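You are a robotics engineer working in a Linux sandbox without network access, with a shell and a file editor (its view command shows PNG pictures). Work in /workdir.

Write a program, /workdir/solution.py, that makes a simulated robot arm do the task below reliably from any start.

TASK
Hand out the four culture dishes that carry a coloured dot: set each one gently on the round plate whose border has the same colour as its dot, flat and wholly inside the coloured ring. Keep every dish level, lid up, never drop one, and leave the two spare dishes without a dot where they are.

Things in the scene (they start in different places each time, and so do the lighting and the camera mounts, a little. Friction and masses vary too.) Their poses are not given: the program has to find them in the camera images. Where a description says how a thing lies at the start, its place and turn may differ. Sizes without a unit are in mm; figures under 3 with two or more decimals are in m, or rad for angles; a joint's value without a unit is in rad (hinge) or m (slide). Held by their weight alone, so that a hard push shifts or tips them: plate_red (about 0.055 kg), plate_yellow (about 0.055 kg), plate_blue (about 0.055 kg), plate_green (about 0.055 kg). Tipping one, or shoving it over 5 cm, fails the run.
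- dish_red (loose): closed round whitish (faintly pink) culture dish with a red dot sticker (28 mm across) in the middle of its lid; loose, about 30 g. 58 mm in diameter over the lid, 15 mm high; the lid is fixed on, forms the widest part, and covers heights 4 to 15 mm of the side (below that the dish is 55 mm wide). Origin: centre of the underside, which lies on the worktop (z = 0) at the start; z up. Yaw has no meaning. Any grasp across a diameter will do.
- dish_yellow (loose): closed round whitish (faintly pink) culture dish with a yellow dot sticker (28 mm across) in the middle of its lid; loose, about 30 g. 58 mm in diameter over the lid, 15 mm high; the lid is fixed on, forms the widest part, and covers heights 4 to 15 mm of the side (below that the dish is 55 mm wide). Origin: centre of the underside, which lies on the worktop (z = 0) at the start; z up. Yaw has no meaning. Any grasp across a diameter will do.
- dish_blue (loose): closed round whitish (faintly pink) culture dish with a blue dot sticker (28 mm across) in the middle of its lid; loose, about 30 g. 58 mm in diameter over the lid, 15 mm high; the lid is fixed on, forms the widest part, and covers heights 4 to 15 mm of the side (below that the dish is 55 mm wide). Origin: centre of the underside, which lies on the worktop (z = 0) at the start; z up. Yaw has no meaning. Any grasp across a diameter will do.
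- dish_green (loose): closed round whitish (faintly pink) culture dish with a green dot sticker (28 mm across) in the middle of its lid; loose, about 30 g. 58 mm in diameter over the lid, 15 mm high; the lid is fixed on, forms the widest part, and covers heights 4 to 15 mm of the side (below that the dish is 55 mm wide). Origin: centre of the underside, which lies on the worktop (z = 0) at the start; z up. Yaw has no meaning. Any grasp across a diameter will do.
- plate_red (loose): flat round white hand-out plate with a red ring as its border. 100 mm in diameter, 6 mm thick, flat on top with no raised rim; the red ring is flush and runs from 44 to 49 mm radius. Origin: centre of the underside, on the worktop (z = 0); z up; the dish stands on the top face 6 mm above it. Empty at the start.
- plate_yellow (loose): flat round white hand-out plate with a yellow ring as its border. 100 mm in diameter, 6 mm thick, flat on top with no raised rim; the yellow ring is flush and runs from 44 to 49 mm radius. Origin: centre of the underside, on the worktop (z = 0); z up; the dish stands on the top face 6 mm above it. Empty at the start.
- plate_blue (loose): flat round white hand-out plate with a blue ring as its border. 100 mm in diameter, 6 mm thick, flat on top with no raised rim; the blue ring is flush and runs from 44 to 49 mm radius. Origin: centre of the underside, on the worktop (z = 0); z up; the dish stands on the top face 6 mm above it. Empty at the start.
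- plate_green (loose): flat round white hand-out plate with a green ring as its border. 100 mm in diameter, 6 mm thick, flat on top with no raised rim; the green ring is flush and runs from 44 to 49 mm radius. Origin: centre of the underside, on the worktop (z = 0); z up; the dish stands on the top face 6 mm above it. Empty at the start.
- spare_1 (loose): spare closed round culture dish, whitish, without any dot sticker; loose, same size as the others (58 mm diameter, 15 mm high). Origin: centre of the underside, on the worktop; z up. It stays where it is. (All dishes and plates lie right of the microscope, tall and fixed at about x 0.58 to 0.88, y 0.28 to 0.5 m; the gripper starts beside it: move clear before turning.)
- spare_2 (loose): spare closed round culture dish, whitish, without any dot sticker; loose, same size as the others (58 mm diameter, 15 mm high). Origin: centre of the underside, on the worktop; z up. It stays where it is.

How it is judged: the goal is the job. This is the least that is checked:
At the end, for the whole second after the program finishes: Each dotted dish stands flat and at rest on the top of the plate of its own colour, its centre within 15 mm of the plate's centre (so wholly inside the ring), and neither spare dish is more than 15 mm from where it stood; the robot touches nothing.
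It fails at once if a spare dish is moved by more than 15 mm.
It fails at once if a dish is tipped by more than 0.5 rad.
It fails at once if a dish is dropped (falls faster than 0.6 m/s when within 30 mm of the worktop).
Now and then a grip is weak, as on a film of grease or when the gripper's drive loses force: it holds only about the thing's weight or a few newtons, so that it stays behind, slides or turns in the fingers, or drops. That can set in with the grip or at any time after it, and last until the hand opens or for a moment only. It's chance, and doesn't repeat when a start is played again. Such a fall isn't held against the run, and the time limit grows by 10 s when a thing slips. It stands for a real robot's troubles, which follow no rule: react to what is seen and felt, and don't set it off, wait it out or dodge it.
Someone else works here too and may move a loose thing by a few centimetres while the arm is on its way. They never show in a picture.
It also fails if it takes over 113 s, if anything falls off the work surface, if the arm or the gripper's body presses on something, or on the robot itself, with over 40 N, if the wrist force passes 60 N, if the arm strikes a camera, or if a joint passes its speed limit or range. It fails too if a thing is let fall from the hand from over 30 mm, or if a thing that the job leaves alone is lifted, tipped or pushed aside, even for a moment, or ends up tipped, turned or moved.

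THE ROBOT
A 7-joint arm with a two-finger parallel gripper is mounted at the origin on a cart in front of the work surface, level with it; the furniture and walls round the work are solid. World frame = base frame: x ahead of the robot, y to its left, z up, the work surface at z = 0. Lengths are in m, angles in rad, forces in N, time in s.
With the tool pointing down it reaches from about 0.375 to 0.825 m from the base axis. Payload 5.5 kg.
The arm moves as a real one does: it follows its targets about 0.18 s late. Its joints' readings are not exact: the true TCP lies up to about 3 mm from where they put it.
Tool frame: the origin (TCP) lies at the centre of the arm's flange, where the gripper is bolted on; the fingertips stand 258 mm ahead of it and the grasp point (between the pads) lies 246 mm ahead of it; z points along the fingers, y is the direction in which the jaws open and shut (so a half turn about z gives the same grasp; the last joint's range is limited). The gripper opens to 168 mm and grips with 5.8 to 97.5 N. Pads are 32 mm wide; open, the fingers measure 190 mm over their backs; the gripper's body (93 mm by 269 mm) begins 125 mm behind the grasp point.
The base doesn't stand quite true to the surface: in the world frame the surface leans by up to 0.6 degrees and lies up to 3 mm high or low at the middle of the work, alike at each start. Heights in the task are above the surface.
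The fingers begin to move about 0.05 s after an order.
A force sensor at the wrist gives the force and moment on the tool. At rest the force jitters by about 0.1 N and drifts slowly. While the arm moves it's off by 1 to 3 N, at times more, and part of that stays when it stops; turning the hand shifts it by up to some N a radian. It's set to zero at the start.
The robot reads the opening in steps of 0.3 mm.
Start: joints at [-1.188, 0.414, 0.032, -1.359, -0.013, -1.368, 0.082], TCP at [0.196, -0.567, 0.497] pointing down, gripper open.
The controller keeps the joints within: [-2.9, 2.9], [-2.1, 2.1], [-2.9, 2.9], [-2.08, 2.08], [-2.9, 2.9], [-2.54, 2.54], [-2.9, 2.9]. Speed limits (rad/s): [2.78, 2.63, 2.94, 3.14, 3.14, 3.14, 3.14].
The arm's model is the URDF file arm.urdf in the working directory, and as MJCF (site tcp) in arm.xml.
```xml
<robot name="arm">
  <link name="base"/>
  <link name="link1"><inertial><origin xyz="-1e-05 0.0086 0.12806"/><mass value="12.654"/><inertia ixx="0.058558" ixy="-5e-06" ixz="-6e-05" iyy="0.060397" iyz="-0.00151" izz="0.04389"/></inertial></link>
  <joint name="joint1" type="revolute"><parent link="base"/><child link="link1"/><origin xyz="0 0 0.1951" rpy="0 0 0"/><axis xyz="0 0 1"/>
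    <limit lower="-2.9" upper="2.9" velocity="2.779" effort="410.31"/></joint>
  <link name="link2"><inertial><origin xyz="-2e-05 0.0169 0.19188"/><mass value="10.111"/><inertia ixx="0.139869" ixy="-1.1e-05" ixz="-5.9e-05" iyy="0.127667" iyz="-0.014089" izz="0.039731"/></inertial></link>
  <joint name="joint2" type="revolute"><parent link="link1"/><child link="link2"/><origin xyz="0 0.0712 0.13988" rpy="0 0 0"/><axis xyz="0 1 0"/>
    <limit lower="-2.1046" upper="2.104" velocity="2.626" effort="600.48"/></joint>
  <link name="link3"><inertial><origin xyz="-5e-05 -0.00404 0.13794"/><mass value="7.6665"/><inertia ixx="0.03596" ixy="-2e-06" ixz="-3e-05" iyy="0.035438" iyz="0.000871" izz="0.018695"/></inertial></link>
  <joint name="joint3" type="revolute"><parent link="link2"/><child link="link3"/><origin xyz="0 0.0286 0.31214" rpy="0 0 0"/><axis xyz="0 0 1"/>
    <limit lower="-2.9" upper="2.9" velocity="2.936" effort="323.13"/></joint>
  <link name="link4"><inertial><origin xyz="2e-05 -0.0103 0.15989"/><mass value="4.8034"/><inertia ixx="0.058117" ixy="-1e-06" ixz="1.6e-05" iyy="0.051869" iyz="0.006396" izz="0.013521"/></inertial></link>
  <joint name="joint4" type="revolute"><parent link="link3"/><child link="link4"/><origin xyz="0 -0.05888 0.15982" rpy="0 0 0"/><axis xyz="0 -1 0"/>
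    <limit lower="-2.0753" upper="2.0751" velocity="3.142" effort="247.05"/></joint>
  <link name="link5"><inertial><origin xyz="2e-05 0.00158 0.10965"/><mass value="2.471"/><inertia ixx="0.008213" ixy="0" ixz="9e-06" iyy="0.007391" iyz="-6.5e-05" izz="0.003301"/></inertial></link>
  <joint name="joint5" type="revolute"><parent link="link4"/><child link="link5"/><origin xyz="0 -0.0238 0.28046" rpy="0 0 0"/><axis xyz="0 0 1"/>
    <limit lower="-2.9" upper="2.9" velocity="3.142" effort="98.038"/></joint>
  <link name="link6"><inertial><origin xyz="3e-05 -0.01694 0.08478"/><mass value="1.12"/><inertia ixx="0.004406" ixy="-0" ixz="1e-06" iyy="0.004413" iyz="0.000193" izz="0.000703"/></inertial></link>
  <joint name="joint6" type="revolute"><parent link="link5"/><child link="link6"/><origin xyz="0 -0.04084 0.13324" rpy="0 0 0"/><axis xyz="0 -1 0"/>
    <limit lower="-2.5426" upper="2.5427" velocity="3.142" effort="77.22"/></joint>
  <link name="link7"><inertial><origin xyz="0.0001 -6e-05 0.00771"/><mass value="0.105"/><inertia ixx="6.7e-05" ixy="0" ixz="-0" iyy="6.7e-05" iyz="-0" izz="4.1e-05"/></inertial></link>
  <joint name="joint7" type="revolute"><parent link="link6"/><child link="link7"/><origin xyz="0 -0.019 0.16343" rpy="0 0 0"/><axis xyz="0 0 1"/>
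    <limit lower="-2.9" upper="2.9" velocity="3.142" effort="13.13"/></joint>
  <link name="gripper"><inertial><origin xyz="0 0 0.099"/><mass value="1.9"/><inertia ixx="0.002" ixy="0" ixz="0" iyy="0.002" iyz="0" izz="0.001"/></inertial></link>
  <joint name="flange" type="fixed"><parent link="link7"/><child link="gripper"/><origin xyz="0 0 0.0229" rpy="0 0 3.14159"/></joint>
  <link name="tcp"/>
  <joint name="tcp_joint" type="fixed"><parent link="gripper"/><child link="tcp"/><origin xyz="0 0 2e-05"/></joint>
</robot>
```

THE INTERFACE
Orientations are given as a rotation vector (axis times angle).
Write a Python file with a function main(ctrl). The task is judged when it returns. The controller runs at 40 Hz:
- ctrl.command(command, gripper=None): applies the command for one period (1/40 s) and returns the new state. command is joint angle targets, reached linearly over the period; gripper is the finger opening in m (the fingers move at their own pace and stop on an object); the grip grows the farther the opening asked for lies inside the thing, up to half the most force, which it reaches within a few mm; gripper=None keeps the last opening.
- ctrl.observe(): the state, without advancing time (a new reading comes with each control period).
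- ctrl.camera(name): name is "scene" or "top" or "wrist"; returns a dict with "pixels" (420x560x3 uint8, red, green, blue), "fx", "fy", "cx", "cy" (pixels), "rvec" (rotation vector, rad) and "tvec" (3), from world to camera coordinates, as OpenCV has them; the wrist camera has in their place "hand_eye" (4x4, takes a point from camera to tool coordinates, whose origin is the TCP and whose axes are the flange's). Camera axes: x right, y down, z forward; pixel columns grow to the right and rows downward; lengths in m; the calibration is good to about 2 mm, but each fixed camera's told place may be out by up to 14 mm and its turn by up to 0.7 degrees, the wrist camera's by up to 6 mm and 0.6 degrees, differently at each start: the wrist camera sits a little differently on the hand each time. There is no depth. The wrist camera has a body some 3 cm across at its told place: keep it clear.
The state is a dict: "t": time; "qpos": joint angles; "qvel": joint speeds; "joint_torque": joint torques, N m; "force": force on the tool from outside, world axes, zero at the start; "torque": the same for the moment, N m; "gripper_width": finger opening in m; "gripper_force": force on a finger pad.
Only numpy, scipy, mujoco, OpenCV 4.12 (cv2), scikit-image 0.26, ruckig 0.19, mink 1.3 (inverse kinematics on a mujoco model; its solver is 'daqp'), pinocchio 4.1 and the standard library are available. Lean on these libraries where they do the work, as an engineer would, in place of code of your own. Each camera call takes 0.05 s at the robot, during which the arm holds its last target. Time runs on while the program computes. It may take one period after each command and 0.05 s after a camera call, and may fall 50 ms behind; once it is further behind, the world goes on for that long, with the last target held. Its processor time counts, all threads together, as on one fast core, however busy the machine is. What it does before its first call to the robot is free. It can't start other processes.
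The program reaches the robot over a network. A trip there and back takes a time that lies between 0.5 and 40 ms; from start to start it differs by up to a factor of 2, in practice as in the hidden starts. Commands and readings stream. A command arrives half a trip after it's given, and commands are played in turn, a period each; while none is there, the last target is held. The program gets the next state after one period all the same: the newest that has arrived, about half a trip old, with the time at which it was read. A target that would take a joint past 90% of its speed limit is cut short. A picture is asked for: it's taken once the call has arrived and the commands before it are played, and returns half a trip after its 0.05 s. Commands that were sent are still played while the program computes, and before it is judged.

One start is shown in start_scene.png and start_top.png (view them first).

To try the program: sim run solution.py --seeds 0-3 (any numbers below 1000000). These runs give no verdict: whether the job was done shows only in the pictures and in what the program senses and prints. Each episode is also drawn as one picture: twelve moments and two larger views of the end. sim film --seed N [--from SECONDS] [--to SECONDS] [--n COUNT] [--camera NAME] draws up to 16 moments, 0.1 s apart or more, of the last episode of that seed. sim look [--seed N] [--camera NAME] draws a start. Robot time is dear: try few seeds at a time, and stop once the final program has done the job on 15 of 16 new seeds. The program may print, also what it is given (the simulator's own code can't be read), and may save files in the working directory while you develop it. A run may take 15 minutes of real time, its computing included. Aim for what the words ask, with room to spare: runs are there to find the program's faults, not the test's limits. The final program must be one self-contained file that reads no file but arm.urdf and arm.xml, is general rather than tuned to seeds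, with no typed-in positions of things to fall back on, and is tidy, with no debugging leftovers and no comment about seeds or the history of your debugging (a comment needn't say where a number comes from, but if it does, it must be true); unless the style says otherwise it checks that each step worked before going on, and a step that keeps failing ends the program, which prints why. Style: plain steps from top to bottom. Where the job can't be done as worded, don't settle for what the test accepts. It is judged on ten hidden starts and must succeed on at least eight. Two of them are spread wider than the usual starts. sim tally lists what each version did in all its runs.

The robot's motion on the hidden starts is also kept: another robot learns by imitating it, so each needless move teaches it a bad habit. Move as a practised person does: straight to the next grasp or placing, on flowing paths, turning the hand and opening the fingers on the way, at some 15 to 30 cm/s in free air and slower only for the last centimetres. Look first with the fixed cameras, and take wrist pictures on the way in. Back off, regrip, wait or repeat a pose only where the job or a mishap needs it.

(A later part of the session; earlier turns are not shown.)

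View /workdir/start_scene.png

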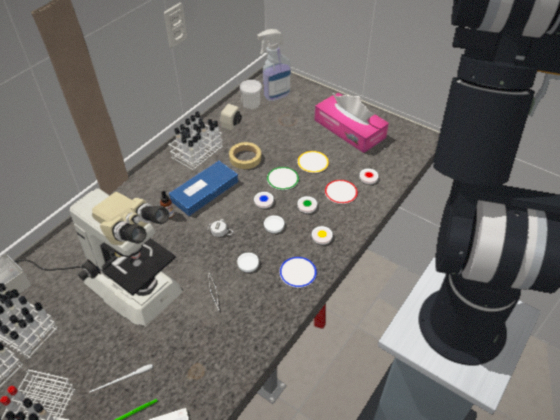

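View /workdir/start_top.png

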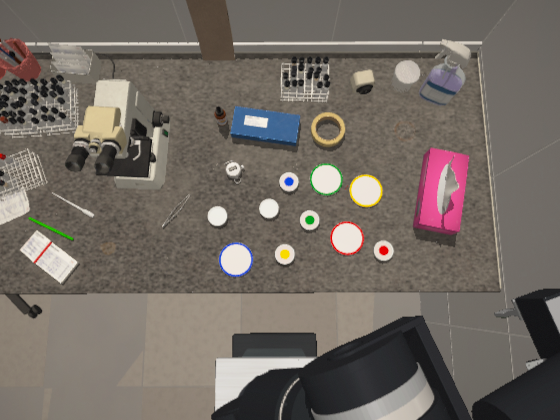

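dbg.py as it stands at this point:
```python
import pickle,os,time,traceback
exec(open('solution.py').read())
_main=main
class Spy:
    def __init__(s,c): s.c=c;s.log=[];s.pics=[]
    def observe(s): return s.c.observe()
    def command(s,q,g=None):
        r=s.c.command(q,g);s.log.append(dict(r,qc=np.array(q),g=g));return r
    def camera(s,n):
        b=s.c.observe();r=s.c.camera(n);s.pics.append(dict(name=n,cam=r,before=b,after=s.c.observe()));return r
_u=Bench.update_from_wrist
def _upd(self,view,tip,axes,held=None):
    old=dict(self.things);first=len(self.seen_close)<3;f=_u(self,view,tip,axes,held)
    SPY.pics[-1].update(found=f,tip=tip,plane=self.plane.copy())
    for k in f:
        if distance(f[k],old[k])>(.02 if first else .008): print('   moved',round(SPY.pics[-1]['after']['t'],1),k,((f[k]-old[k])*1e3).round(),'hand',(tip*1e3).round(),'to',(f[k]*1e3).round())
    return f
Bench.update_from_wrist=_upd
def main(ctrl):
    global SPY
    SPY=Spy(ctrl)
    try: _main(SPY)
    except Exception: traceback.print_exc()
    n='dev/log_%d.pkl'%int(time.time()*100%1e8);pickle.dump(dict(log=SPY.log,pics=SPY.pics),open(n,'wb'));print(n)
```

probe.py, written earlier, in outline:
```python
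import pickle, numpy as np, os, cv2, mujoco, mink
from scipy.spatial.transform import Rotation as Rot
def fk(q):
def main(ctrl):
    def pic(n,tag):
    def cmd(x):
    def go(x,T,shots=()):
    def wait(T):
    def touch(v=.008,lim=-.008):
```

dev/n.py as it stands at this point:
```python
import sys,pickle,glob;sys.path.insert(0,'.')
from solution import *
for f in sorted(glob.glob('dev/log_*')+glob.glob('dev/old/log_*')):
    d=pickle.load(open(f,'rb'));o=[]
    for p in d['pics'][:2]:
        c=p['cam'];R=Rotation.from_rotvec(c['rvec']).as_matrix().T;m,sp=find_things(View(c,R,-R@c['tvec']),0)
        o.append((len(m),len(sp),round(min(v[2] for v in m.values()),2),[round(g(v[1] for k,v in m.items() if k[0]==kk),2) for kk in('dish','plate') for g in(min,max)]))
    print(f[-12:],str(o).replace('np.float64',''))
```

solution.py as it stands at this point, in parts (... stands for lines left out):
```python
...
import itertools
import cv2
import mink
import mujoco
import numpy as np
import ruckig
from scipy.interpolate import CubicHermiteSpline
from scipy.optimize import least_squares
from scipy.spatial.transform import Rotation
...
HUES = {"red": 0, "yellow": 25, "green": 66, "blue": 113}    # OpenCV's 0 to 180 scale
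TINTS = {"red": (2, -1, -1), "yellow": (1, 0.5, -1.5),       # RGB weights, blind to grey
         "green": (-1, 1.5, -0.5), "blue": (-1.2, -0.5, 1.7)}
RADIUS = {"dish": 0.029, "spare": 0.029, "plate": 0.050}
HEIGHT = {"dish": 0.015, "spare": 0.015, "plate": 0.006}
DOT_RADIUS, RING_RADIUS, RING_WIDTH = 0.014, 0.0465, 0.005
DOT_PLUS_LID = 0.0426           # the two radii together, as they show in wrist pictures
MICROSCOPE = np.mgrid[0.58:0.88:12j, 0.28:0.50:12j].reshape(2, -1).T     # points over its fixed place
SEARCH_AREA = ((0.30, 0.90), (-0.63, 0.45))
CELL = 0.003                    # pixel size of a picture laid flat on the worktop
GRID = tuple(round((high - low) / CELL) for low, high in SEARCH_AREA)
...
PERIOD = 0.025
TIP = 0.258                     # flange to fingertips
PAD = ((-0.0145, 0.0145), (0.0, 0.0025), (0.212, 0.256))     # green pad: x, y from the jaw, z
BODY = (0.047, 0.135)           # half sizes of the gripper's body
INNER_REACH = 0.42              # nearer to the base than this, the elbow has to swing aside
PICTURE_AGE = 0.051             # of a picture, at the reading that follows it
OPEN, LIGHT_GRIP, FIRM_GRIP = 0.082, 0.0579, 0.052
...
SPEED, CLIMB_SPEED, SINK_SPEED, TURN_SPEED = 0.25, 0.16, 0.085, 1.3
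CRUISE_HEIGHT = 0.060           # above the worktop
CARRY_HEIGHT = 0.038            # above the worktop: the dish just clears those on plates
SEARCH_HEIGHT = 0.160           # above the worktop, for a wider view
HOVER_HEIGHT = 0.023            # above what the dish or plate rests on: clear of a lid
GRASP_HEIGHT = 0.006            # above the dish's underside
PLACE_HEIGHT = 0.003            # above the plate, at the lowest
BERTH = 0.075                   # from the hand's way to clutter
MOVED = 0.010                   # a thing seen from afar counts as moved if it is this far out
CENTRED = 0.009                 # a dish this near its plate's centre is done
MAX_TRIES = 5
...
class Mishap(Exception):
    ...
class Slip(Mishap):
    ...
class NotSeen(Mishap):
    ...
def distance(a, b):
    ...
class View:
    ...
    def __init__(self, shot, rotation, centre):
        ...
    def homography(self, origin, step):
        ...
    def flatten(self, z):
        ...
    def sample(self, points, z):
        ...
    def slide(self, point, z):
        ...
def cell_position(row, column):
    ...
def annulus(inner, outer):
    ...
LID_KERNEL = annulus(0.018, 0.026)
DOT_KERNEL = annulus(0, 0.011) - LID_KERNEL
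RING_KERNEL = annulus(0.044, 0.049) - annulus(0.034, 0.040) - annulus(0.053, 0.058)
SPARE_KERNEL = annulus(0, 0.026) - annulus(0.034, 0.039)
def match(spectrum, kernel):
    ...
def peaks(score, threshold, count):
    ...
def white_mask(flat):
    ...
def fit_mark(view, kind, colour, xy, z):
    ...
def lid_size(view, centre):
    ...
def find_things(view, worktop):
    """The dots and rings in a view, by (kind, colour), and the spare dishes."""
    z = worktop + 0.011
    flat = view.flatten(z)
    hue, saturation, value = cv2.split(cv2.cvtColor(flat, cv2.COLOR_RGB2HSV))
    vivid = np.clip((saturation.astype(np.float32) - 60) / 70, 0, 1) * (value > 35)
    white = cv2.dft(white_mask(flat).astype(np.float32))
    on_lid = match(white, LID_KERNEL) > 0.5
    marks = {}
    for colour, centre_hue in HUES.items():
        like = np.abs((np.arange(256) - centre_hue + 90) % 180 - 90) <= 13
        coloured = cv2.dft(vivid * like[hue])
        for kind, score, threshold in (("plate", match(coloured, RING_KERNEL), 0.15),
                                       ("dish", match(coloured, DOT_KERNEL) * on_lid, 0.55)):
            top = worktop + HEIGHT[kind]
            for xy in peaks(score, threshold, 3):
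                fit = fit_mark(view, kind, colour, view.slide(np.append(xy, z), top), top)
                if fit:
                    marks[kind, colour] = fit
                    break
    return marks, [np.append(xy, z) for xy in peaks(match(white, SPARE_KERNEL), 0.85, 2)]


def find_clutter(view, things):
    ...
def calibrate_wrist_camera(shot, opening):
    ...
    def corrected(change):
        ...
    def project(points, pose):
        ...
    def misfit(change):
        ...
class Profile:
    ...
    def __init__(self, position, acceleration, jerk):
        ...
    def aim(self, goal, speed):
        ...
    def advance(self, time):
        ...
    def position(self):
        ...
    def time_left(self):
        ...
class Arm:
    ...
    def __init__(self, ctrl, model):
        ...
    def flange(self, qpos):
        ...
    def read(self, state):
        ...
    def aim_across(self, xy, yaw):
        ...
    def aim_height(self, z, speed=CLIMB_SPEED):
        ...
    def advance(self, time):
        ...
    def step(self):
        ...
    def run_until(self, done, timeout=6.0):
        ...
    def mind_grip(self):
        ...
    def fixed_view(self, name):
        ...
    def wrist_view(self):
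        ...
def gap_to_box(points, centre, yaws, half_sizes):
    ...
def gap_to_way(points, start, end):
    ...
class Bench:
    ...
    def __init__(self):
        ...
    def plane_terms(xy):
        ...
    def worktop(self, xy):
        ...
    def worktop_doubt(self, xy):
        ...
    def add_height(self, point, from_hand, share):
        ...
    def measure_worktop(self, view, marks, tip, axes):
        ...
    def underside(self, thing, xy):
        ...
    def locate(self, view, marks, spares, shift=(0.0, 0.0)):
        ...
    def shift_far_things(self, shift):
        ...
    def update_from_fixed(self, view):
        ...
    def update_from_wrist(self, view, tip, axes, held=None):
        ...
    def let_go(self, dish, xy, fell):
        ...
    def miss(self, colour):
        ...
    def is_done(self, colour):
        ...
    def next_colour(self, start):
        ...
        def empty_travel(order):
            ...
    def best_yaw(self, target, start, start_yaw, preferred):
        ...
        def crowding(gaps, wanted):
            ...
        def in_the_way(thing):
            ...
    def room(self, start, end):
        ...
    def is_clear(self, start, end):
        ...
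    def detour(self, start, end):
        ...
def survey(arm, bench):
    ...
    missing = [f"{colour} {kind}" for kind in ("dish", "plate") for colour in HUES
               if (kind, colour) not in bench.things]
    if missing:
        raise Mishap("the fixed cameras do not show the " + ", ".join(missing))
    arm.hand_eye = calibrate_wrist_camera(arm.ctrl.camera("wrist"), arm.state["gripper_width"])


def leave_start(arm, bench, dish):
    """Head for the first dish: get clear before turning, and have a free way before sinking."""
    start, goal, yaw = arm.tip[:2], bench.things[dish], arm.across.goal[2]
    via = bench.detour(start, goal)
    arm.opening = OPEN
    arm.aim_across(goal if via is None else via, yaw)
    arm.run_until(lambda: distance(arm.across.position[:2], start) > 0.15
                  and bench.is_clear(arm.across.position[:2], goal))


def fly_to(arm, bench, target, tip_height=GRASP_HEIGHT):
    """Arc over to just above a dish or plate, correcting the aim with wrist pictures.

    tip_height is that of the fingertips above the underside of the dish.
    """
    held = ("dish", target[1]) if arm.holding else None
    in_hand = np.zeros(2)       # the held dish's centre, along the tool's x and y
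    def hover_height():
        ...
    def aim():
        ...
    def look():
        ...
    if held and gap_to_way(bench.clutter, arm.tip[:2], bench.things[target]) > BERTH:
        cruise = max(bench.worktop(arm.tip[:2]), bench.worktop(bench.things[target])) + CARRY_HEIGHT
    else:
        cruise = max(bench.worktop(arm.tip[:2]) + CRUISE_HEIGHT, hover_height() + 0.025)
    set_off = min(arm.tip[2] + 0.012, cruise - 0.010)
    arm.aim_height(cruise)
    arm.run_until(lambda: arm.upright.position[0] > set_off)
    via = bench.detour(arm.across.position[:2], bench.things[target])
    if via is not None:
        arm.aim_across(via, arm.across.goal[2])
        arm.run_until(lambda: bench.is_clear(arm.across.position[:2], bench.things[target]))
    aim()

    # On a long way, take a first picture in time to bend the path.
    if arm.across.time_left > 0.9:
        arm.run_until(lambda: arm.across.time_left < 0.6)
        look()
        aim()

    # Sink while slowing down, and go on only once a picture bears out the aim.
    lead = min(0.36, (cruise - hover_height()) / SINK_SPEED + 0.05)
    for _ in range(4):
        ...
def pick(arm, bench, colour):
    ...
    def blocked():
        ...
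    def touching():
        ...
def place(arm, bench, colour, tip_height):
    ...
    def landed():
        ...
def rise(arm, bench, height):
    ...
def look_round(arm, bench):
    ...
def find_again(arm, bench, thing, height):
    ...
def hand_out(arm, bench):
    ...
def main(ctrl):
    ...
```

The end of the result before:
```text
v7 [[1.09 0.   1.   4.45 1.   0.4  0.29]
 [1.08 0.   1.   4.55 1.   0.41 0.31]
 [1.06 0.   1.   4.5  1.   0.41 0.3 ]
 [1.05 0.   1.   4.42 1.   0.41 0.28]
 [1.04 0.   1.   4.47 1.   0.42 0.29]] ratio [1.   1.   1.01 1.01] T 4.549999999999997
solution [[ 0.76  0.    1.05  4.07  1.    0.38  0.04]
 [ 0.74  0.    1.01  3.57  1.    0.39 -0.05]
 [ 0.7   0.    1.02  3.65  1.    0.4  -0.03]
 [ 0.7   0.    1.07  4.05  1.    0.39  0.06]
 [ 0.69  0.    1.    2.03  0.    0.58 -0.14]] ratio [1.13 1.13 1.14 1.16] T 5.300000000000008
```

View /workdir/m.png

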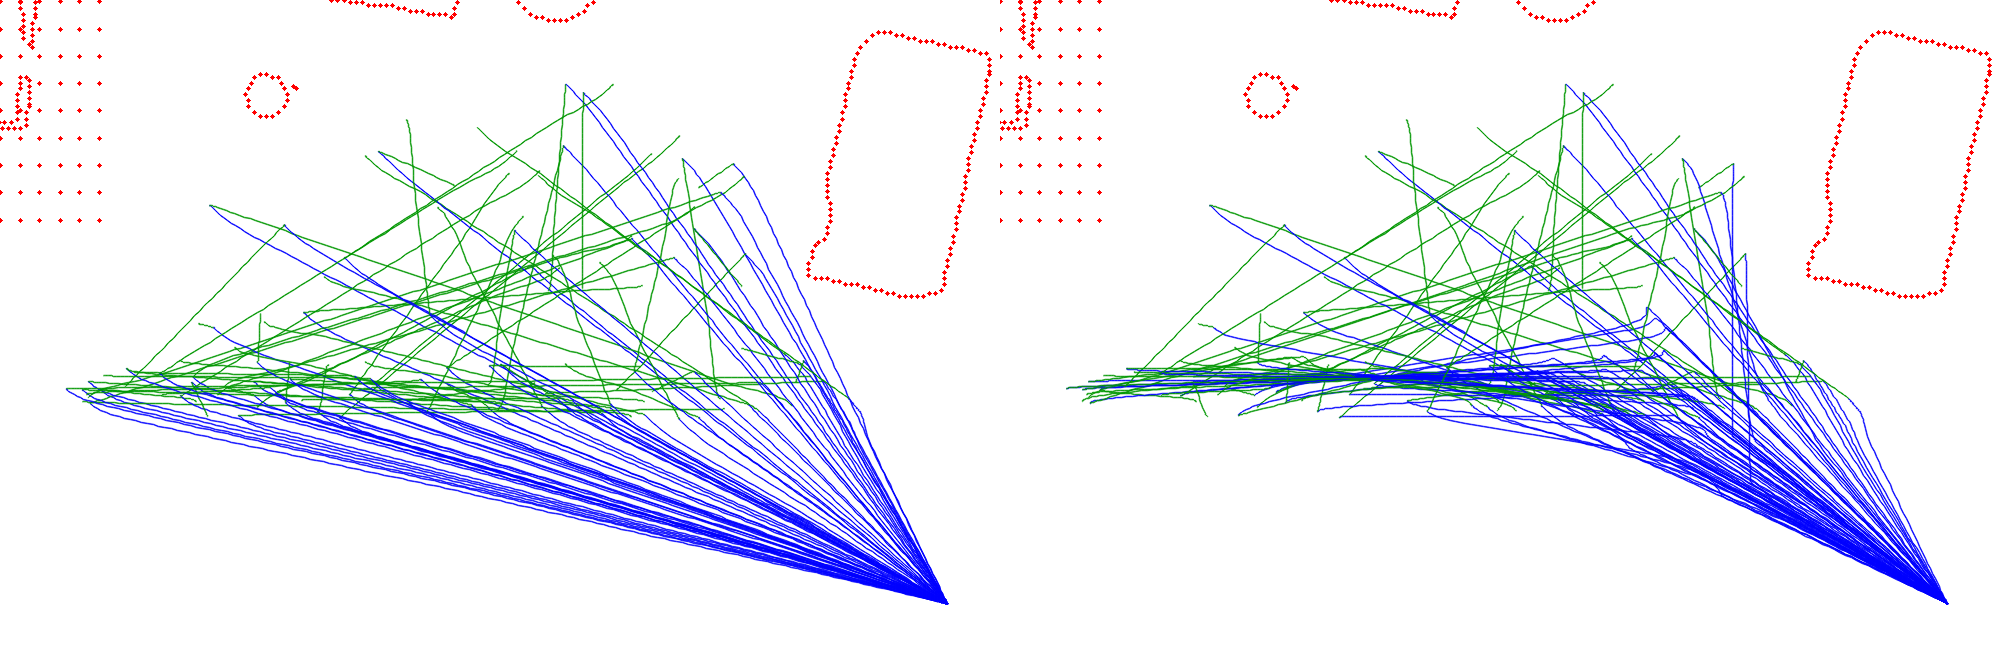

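```bash
cd /workdir; python - <<'E'
s=open('solution.py').read()
def between(a,b,new):
    global s
    i=s.index(a);j=s.index(b,i);s=s[:i]+new+s[j:]
between('def leave_start','def fly_to','''def go_round(arm, bench, goal):
    """If the straight way to the goal lacks room, head aside at full pace until it has enough."""
    start = arm.across.position[:2]
    via = bench.detour(start, goal)
    if via is None:
        return
    leg = distance(start, via)
    arm.aim_across(via + (via - start) * 0.06 / leg, arm.across.goal[2])
    arm.run_until(lambda: bench.is_clear(arm.across.position[:2], goal)
                  or distance(arm.across.position[:2], start) > leg)


def leave_start(arm, bench, dish):
    """Head for the first dish: get clear before turning, and have a free way before sinking."""
    start, goal = arm.tip[:2], bench.things[dish]
    arm.opening = OPEN
    go_round(arm, bench, goal)
    arm.aim_across(goal, arm.across.goal[2])
    arm.run_until(lambda: distance(arm.across.position[:2], start) > 0.15
                  and bench.is_clear(arm.across.position[:2], goal))


''')
between("    via = bench.detour(arm.across.position[:2], bench.things[target])","    aim()\n\n    # On a long","    go_round(arm, bench, bench.things[target])\n")
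open('solution.py','w').write(s)
E
python dev/r.py
```

View /workdir/m.png

```text
v7 [[1.09 0.   1.   4.45 1.   0.4  0.29]
 [1.08 0.   1.   4.55 1.   0.41 0.31]
 [1.06 0.   1.   4.5  1.   0.41 0.3 ]
 [1.05 0.   1.   4.42 1.   0.41 0.28]
 [1.04 0.   1.   4.47 1.   0.42 0.29]] ratio [1.   1.   1.01 1.01] T 4.549999999999997
solution [[ 0.73  0.    1.01  3.4   1.    0.39 -0.05]
 [ 0.73  0.    1.06  3.65  1.    0.38  0.04]
 [ 0.69  0.    1.    2.03  0.    0.58 -0.14]
 [ 0.68  0.    1.09  3.82  1.    0.39  0.06]
 [ 0.67  0.    1.03  3.45  1.    0.4  -0.03]] ratio [1.16 1.16 1.19 1.19] T 5.150000000000006
```

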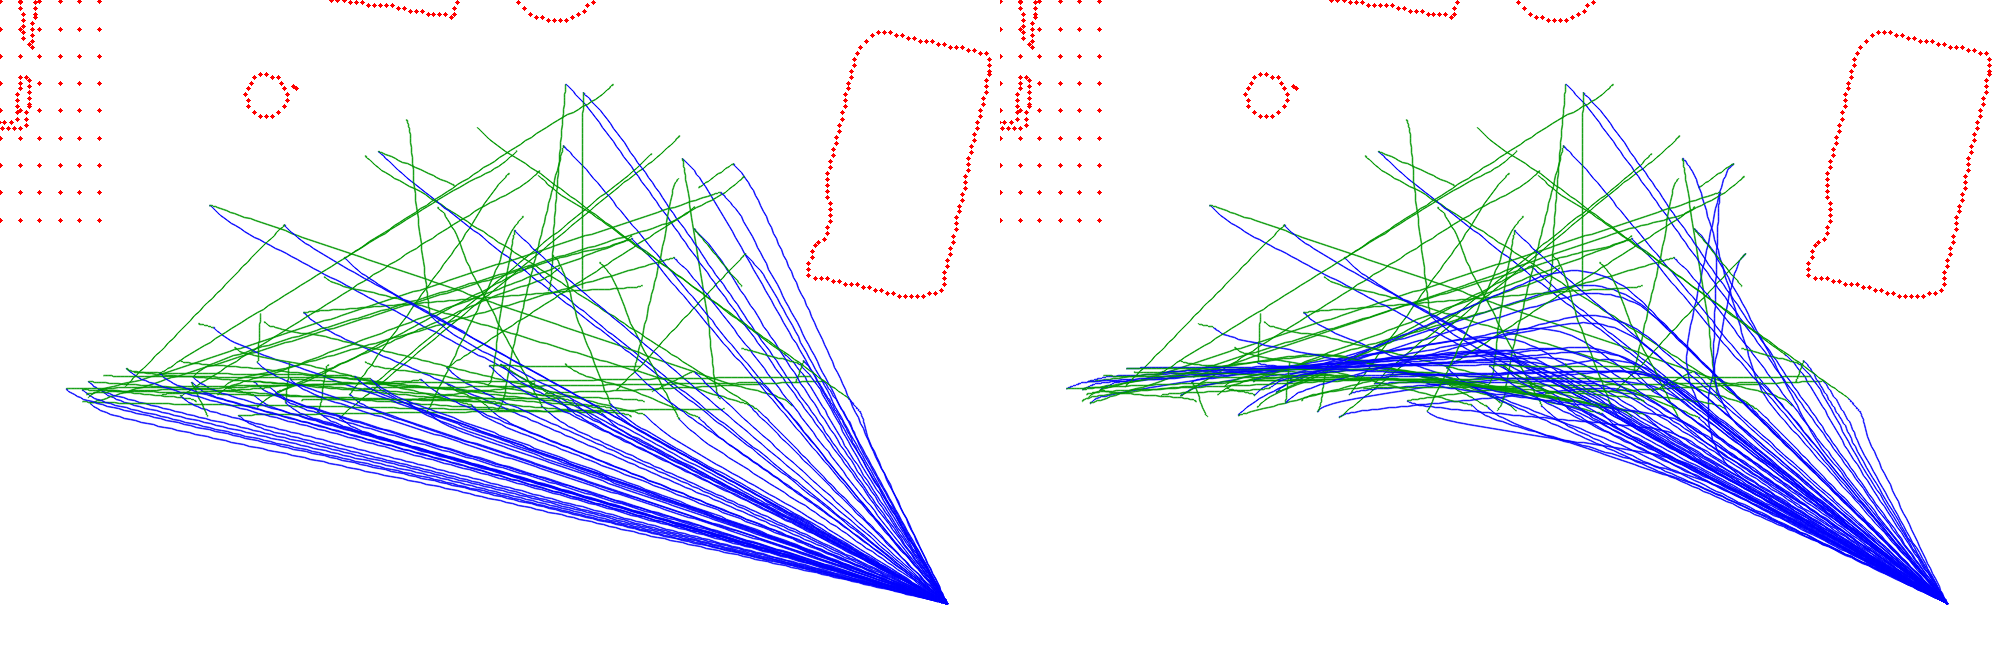

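```bash
cd /workdir; sim run solution.py --seeds 210,300,301,302,303,304,305,306,307 | grep -v "set down,\|printed\|drawn"
```

```text
seed 210: ran (29.22 s)
  peaks (forces smoothed over 0.04 s; joint_speed as a share of its limit): {'wrist_N': 14.77, 'joint_speed': 0.37}; upsets: ['dish_red was moved 23 mm at 3.6 s']
    Done: red 0.5 mm, yellow 1.8 mm, green 3.3 mm, blue 0.3 mm from the plate's centre
seed 300: ran (22.92 s)
  peaks (forces smoothed over 0.04 s; joint_speed as a share of its limit): {'wrist_N': 12.23, 'joint_speed': 0.36}; upsets: ['dish_red was moved 15 mm at 4.5 s']
    Done: red 1.1 mm, yellow 1.7 mm, green 0.8 mm, blue 1.0 mm from the plate's centre
seed 301: ran (27.05 s)
  peaks (forces smoothed over 0.04 s; joint_speed as a share of its limit): {'wrist_N': 11.82, 'joint_speed': 0.52}; upsets: ['dish_red was moved 23 mm at 5.3 s']
    6.1 s: blue dish: it is not seen in the middle of its plate
    22.5 s: green dish: it is not seen in the middle of its plate
    24.1 s: green dish: the wrist camera does not show the dish where it should be
    Done: red 0.6 mm, yellow 0.8 mm, green 2.2 mm, blue 0.6 mm from the plate's centre
seed 302: ran (22.62 s)
  peaks (forces smoothed over 0.04 s; joint_speed as a share of its limit): {'wrist_N': 12.48, 'joint_speed': 0.22}; upsets: ['dish_red was moved 35 mm at 2.1 s']
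    Done: red 0.2 mm, yellow 1.6 mm, green 0.7 mm, blue 0.3 mm from the plate's centre
seed 303: ran (24.02 s)
  peaks (forces smoothed over 0.04 s; joint_speed as a share of its limit): {'wrist_N': 12.23, 'joint_speed': 0.33}
    Done: red 2.7 mm, yellow 1.9 mm, green 1.2 mm, blue 2.2 mm from the plate's centre
seed 304: ran (23.12 s)
  peaks (forces smoothed over 0.04 s; joint_speed as a share of its limit): {'wrist_N': 12.74, 'joint_speed': 0.27}
    Done: red 0.7 mm, yellow 2.0 mm, green 1.1 mm, blue 0.5 mm from the plate's centre
seed 305: ran (23.89 s)
  peaks (forces smoothed over 0.04 s; joint_speed as a share of its limit): {'wrist_N': 12.76, 'joint_speed': 0.42}; upsets: ['dish_red was moved 32 mm at 2.5 s']
    Done: red 0.7 mm, yellow 0.7 mm, green 1.5 mm, blue 1.3 mm from the plate's centre
seed 306: ran (22.02 s)
  peaks (forces smoothed over 0.04 s; joint_speed as a share of its limit): {'wrist_N': 14.92, 'joint_speed': 0.51}; upsets: ['dish_red was moved 31 mm at 4.8 s']
    Done: red 1.6 mm, yellow 2.3 mm, green 1.4 mm, blue 0.6 mm from the plate's centre
seed 307: ran (22.31 s)
  peaks (forces smoothed over 0.04 s; joint_speed as a share of its limit): {'wrist_N': 13.34, 'joint_speed': 0.36}
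    Done: red 1.5 mm, yellow 1.1 mm, green 0.8 mm, blue 0.5 mm from the plate's centre
9 run
```

```bash
cd /workdir; mv dev/log_* dev/old; sim run dbg.py --seeds 301 | tail -14; cat > dev/s.py <<'E'
import sys,pickle,glob;sys.path.insert(0,'.')
from solution import *
from probe import fk
d=pickle.load(open(glob.glob('dev/log_*')[0],'rb'));W=[p for p in d['pics'] if p['name']=='wrist'];H=calibrate_wrist_camera(W[0]['cam'],.16758);I=[]
for p in W[1:]:
    tip,R=fk(p['after']['qpos']-.05*p['after']['qvel'])
    if tip[2]>.02:continue
    v=View(p['cam'],R@H[:3,:3],tip-.258*R[:,2]+R@H[:3,3]);fl=v.flatten(.014);g=fl.min(2);print(p['after']['t'],list(p['found']),np.percentile(g[g>25],(45,99.3)),v.pixels[225,300])
    I.append(np.vstack([v.pixels[...,::-1],cv2.resize(np.dstack([white_mask(fl).astype('uint8')*255]*3),(560,420))]))
cv2.imwrite('m.png',np.hstack(I))
E
python dev/s.py
```

View /workdir/m.png

```text
seed 301: ran (27.1 s, 0.05 s of it while the program computed)
  peaks (forces smoothed over 0.04 s; joint_speed as a share of its limit): {'wrist_N': 11.82, 'joint_speed': 0.52}; upsets: ['dish_red was moved 23 mm at 5.3 s']
  printed:
    6.1 s: blue dish: it is not seen in the middle of its plate
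    11.9 s: yellow dish set down, 0.7 mm from its plate's centre
    16.9 s: red dish set down, 0.9 mm from its plate's centre
    22.5 s: green dish: it is not seen in the middle of its plate
    24.1 s: green dish: the wrist camera does not show the dish where it should be
    Done: red 0.6 mm, yellow 0.8 mm, green 2.2 mm, blue 0.6 mm from the plate's centre
    dev/log_21659355.pkl
seed 301 drawn, picture: /workdir/pics/film_49_301.png
1 run
6.125 [('plate', 'blue')] [103. 253.] [253 251 250]
11.875 [('plate', 'red'), ('dish', 'red'), ('plate', 'yellow'), ('dish', 'yellow')] [ 86. 243.] [245 235 229]
16.95 [('plate', 'red'), ('dish', 'red'), ('plate', 'yellow'), ('dish', 'yellow'), ('dish', 'green'), ('plate', 'blue'), ('dish', 'blue')] [ 94. 244.] [247 240 234]
22.475 [('plate', 'yellow'), ('dish', 'yellow'), ('plate', 'green'), ('spare', 1)] [ 84. 242.] [241 234 227]
```

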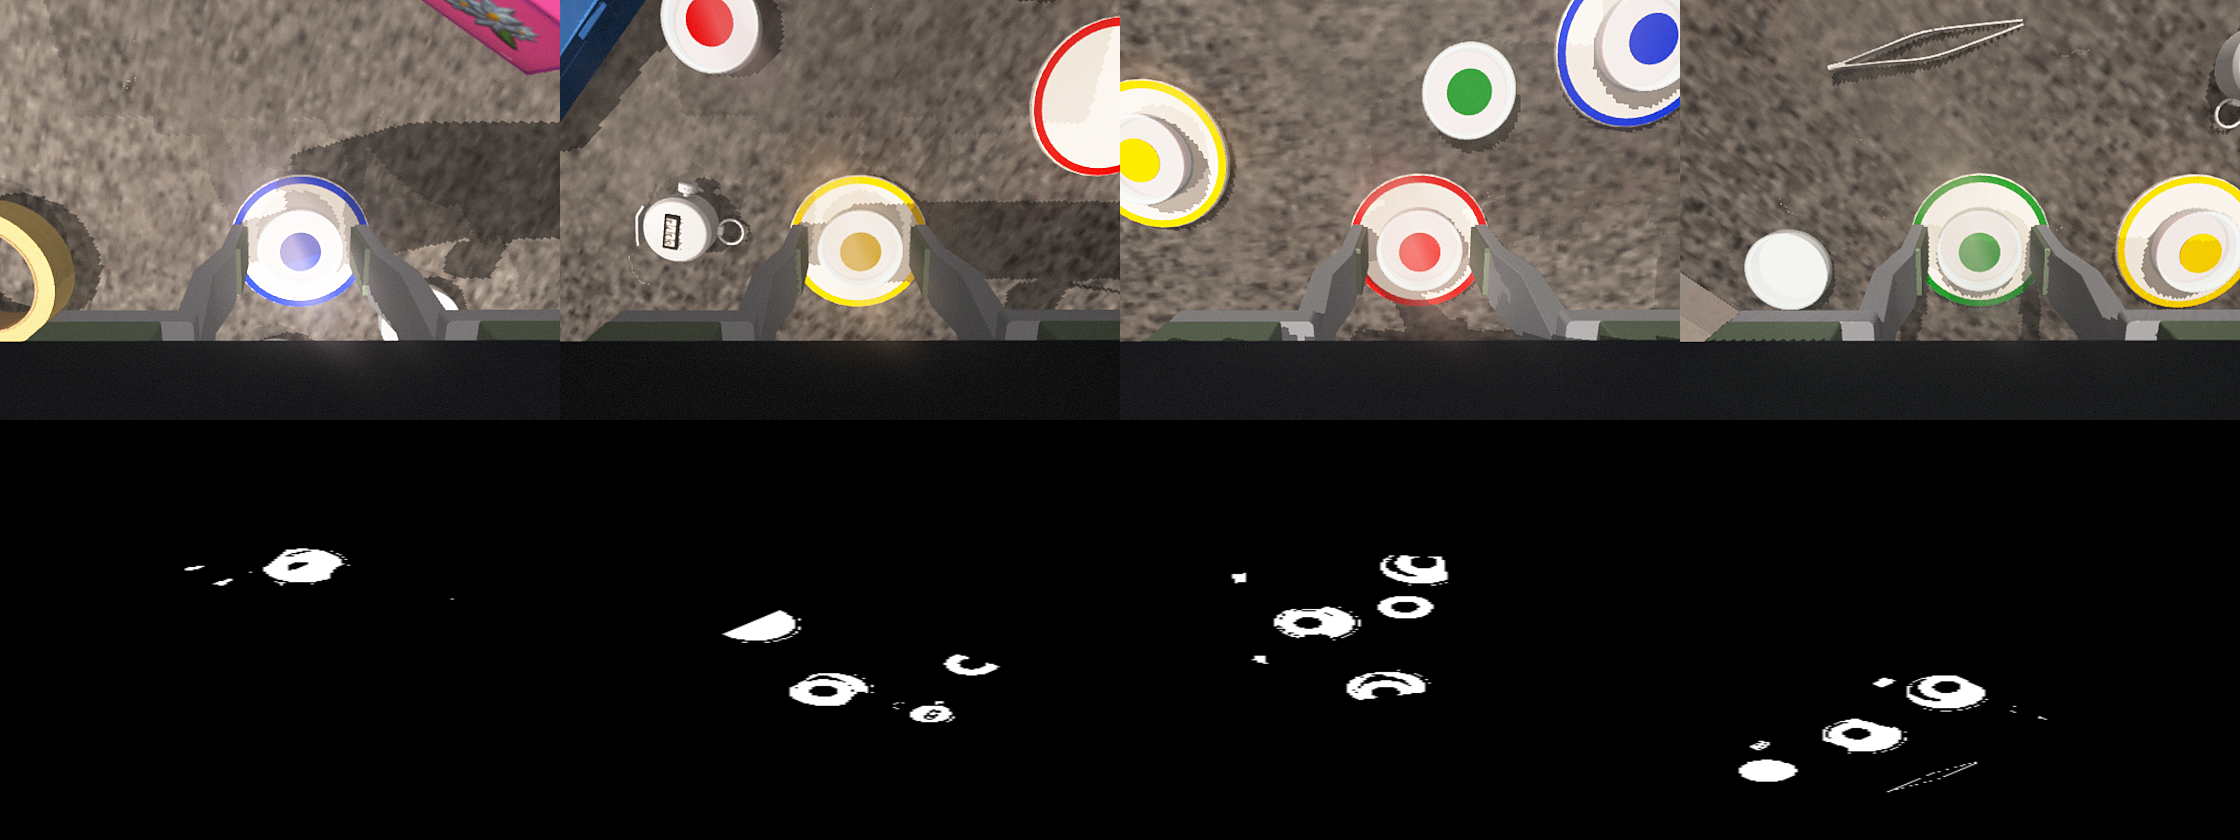

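```bash
cd /workdir; cp solution.py dev/v8.py; python - <<'E'
s=open('solution.py').read()
def between(a,b,new):
    global s
    i=s.index(a);j=s.index(b,i);s=s[:i]+new+s[j:]
between("    vivid = np.clip(","            top = worktop + HEIGHT[kind]",'''    saturation = saturation.astype(np.float32) / 255 * (value > 35)
    vivid = np.clip((saturation - 0.22) / 0.25, 0, 1)
    white = cv2.dft(white_mask(flat).astype(np.float32))
    on_lid = match(white, LID_KERNEL) > 0.5
    marks = {}
    for colour, centre_hue in HUES.items():
        like = (np.abs((np.arange(256) - centre_hue + 90) % 180 - 90) <= 13)[hue]
        # A ring must be more vivid than the worktop; a dot, pale as it is in glare, only than its lid.
        rings = match(cv2.dft(vivid * like), RING_KERNEL)
        dots = match(cv2.dft(saturation * like), DOT_KERNEL) * on_lid
        for kind, score, threshold in (("plate", rings, 0.15), ("dish", dots, 0.10)):
''')
open('solution.py','w').write(s)
E
cat > dev/t.py <<'E'
import sys,pickle,glob,time;sys.path.insert(0,'.');sys.path.insert(0,'dev')
import v8
from solution import *
from probe import fk
n=0;T=[];gain=[];lost=0
for f in glob.glob('dev/log_*')+glob.glob('dev/old/log_*'):
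    d=pickle.load(open(f,'rb'));H=calibrate_wrist_camera(d['pics'][2]['cam'],.16758)
    for p in d['pics']:
        c=p['cam']
        if p['name']=='wrist': tip,R=fk(p['after']['qpos']-.05*p['after']['qvel']);v=View(c,R@H[:3,:3],tip-.258*R[:,2]+R@H[:3,3])
        else: R=Rotation.from_rotvec(c['rvec']).as_matrix().T;v=View(c,R,-R@c['tvec'])
        a=v8.find_things(v,.003)[0];t=time.process_time();b=find_things(v,.003)[0];T.append(time.process_time()-t);n+=len(a)
        for k in a:
            if k not in b: print('lost',f,k,a[k][2])
            elif distance(a[k][0],b[k][0])>.002: print('differs',f,k,distance(a[k][0],b[k][0]),a[k][1:],b[k][1:])
        for k in b.keys()-a.keys():
            u=v.homography(b[k][0],1)[:,2];u=u[:2]/u[2];im=cv2.getRectSubPix(v.pixels,(160,160),tuple(u))[...,::-1].copy();cv2.putText(im,k[0]+' '+k[1],(2,12),0,.45,(255,0,255));cv2.circle(im,(80,80),2,(255,0,255),-1);gain.append(im)
print(n,len(gain),np.mean(T),max(T));gain+=[0*gain[0]]*(-len(gain)%12);cv2.imwrite('m.png',np.vstack([np.hstack(gain[i:i+12]) for i in range(0,len(gain),12)]))
E
python dev/t.py
```

View /workdir/m.png

```text
2101 15 0.02284925494800001 0.03510566699999984
```

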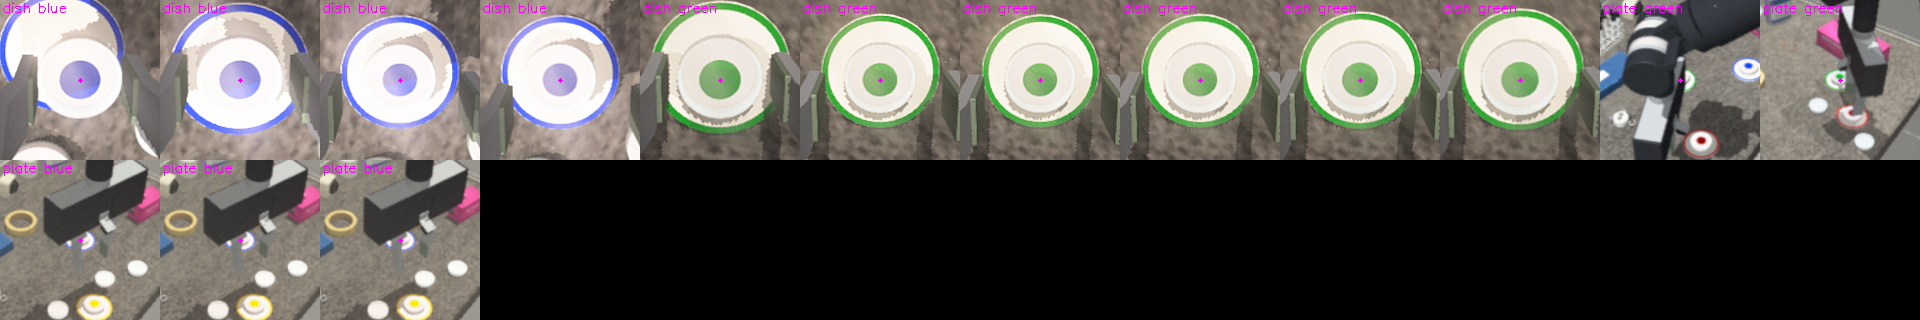

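```bash
cd /workdir; sim run solution.py --seeds 301,400,401,402,403,404,405,406,407 | grep -v "set down,\|printed\|drawn"
```

```text
seed 301: ran (23.67 s)
  peaks (forces smoothed over 0.04 s; joint_speed as a share of its limit): {'wrist_N': 12.62, 'joint_speed': 0.51}; upsets: ['dish_red was moved 23 mm at 5.3 s']
    Done: red 1.1 mm, yellow 0.5 mm, green 1.4 mm, blue 0.6 mm from the plate's centre
seed 400: ran (24.3 s)
  peaks (forces smoothed over 0.04 s; joint_speed as a share of its limit): {'wrist_N': 12.81, 'joint_speed': 0.46}
    Done: red 1.0 mm, yellow 0.3 mm, green 1.2 mm, blue 0.7 mm from the plate's centre
seed 401: ran (22.05 s)
  peaks (forces smoothed over 0.04 s; joint_speed as a share of its limit): {'wrist_N': 15.03, 'joint_speed': 0.45}; upsets: ['dish_red was moved 19 mm at 4.4 s']
    Done: red 2.2 mm, yellow 1.1 mm, green 1.2 mm, blue 1.2 mm from the plate's centre
seed 402: ran (25.97 s)
  peaks (forces smoothed over 0.04 s; joint_speed as a share of its limit): {'wrist_N': 15.37, 'joint_speed': 0.27}; upsets: ['dish_red was moved 20 mm at 2.1 s']
    Done: red 2.1 mm, yellow 1.3 mm, green 1.9 mm, blue 1.3 mm from the plate's centre
seed 403: ran (23.56 s)
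  peaks (forces smoothed over 0.04 s; joint_speed as a share of its limit): {'wrist_N': 12.26, 'joint_speed': 0.49}; upsets: ['dish_red was moved 28 mm at 2.3 s']
    Done: red 2.0 mm, yellow 1.1 mm, green 0.6 mm, blue 0.5 mm from the plate's centre
seed 404: ran (25.05 s)
  peaks (forces smoothed over 0.04 s; joint_speed as a share of its limit): {'wrist_N': 14.3, 'joint_speed': 0.39}; upsets: ['dish_red was moved 27 mm at 1.9 s']
    Done: red 1.5 mm, yellow 0.5 mm, green 1.6 mm, blue 1.5 mm from the plate's centre
seed 405: ran (23.88 s)
  peaks (forces smoothed over 0.04 s; joint_speed as a share of its limit): {'wrist_N': 12.79, 'joint_speed': 0.34}
    Done: red 2.7 mm, yellow 3.2 mm, green 1.5 mm, blue 1.4 mm from the plate's centre
seed 406: ran (23.82 s)
  peaks (forces smoothed over 0.04 s; joint_speed as a share of its limit): {'wrist_N': 14.86, 'joint_speed': 0.34}
    Done: red 0.4 mm, yellow 1.1 mm, green 1.8 mm, blue 1.1 mm from the plate's centre
seed 407: ran (27.1 s)
  peaks (forces smoothed over 0.04 s; joint_speed as a share of its limit): {'wrist_N': 16.08, 'joint_speed': 0.41}
    Done: red 1.3 mm, yellow 1.3 mm, green 0.5 mm, blue 1.4 mm from the plate's centre
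9 run
```

```bash
cd /workdir; sim run solution.py --seeds 408-415 | grep -v "set down,\|printed\|drawn"; python - <<'E'
import cv2,glob,numpy as np
I=[]
for s in range(400,416):
    im=cv2.imread(sorted(glob.glob(f'pics/film_*_{s}.png'))[-1]);a=cv2.resize(im[450:675,900:1200][50:200,70:260],(291,230));t=im[675:1125,600:1200][110:340,150:520].copy();w=cv2.resize(im[675:1035,130:470],(217,230))
    cv2.putText(a,str(s),(5,20),0,.7,(0,255,255),2);I.append(np.hstack([a,t,w]))
cv2.imwrite('m.png',np.vstack([np.hstack(I[i:i+2]) for i in range(0,16,2)]))
E
sim tally solution.py | tail -4; python -m pyflakes solution.py 2>/dev/null; grep -n -i "seed\|debug" solution.py; wc -l solution.py
```

View /workdir/m.png

```text
seed 408: ran (25.07 s)
  peaks (forces smoothed over 0.04 s; joint_speed as a share of its limit): {'wrist_N': 12.66, 'joint_speed': 0.32}; upsets: ['dish_red was moved 26 mm at 10.1 s']
    Done: red 0.9 mm, yellow 1.8 mm, green 1.7 mm, blue 1.3 mm from the plate's centre
seed 409: ran (23.1 s)
  peaks (forces smoothed over 0.04 s; joint_speed as a share of its limit): {'wrist_N': 14.99, 'joint_speed': 0.48}
    Done: red 0.8 mm, yellow 1.4 mm, green 2.8 mm, blue 0.1 mm from the plate's centre
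seed 410: ran (22.95 s)
  peaks (forces smoothed over 0.04 s; joint_speed as a share of its limit): {'wrist_N': 13.56, 'joint_speed': 0.55}
    Done: red 0.9 mm, yellow 1.5 mm, green 2.1 mm, blue 0.9 mm from the plate's centre
seed 411: ran (23.57 s)
  peaks (forces smoothed over 0.04 s; joint_speed as a share of its limit): {'wrist_N': 16.08, 'joint_speed': 0.46}; upsets: ['dish_red was moved 29 mm at 10.0 s']
    Done: red 1.7 mm, yellow 1.0 mm, green 1.4 mm, blue 6.2 mm from the plate's centre
seed 412: ran (23.88 s)
  peaks (forces smoothed over 0.04 s; joint_speed as a share of its limit): {'wrist_N': 14.28, 'joint_speed': 0.52}
    Done: red 1.0 mm, yellow 1.1 mm, green 2.2 mm, blue 1.0 mm from the plate's centre
seed 413: ran (24.57 s)
  peaks (forces smoothed over 0.04 s; joint_speed as a share of its limit): {'wrist_N': 13.55, 'joint_speed': 0.3}; upsets: ['dish_red was moved 29 mm at 6.8 s']
    Done: red 1.4 mm, yellow 1.3 mm, green 1.0 mm, blue 1.0 mm from the plate's centre
seed 414: ran (24.15 s)
  peaks (forces smoothed over 0.04 s; joint_speed as a share of its limit): {'wrist_N': 15.15, 'joint_speed': 0.28}
    Done: red 1.2 mm, yellow 1.0 mm, green 1.3 mm, blue 1.4 mm from the plate's centre
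seed 415: ran (23.41 s)
  peaks (forces smoothed over 0.04 s; joint_speed as a share of its limit): {'wrist_N': 13.07, 'joint_speed': 0.38}
    Done: red 1.1 mm, yellow 1.6 mm, green 1.0 mm, blue 0.9 mm from the plate's centre
8 run
version 6, solution.py: 4 runs, on seeds 107,109,115,117; peak wrist force 15 N, highest fall 0 mm, largest shift of a thing to be left alone 0 mm
version 7, solution.py: 16 runs, on seeds 200-215; peak wrist force 16 N, highest fall 0 mm, largest shift of a thing to be left alone 0 mm
version 8, solution.py: 9 runs, on seeds 210,300-307; peak wrist force 15 N, highest fall 0 mm, largest shift of a thing to be left alone 0 mm
version 9, solution.py as it stands: 17 runs, on seeds 301,400-415; peak wrist force 16 N, highest fall 0 mm, largest shift of a thing to be left alone 0 mm
898 solution.py
```

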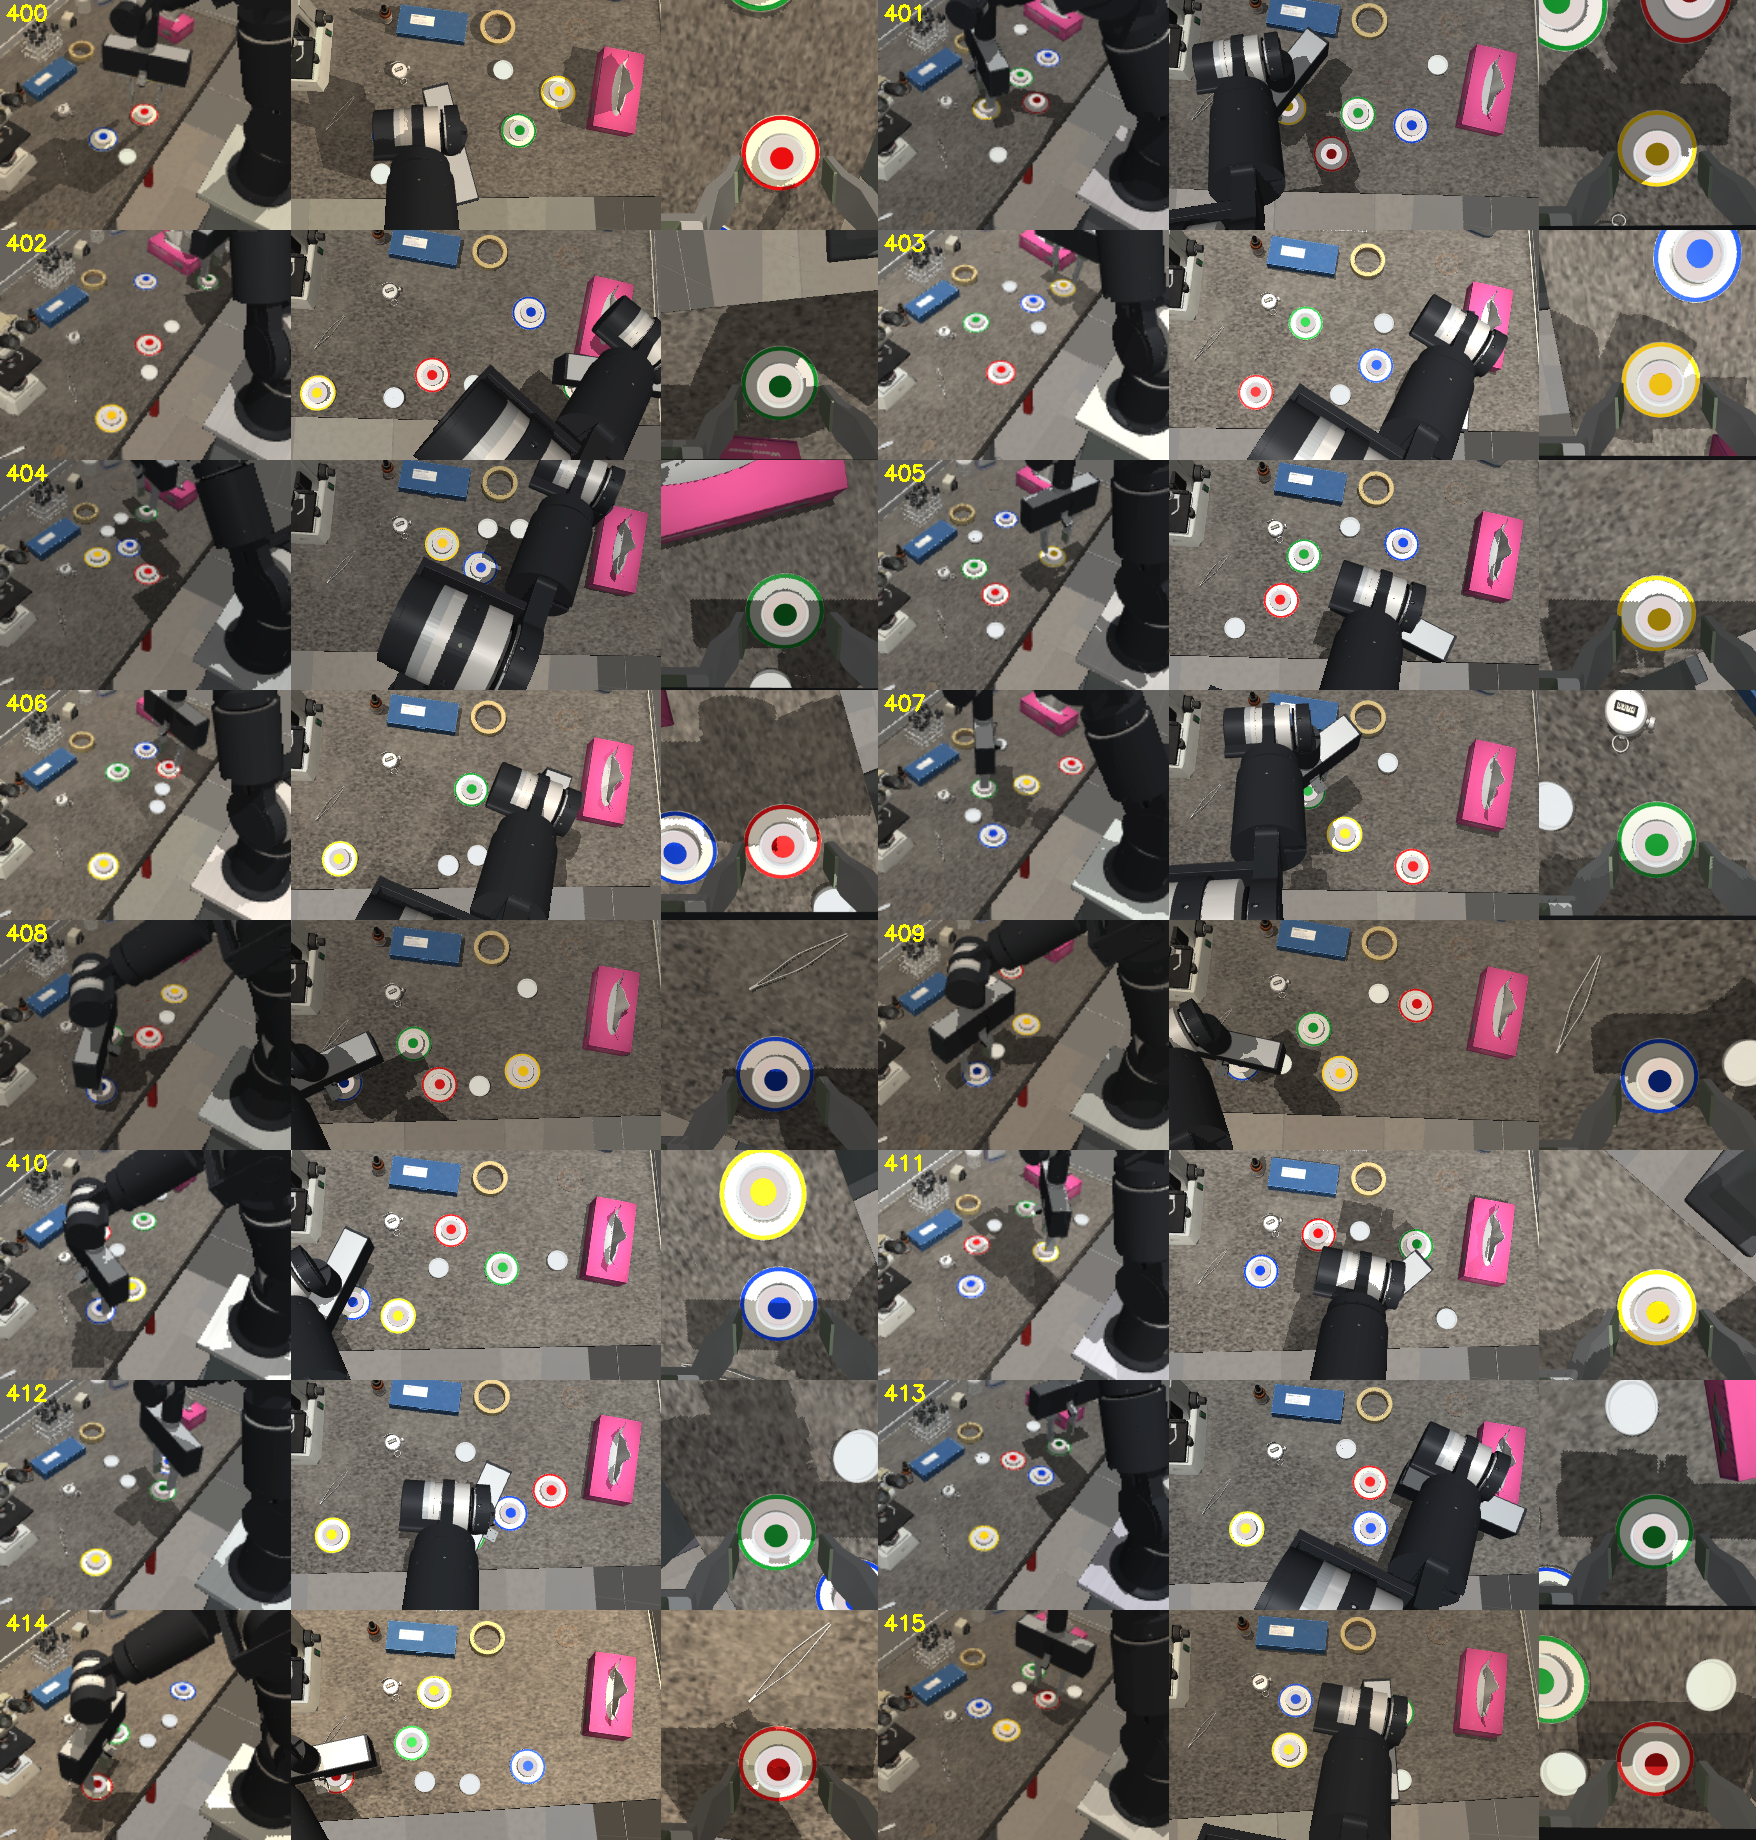

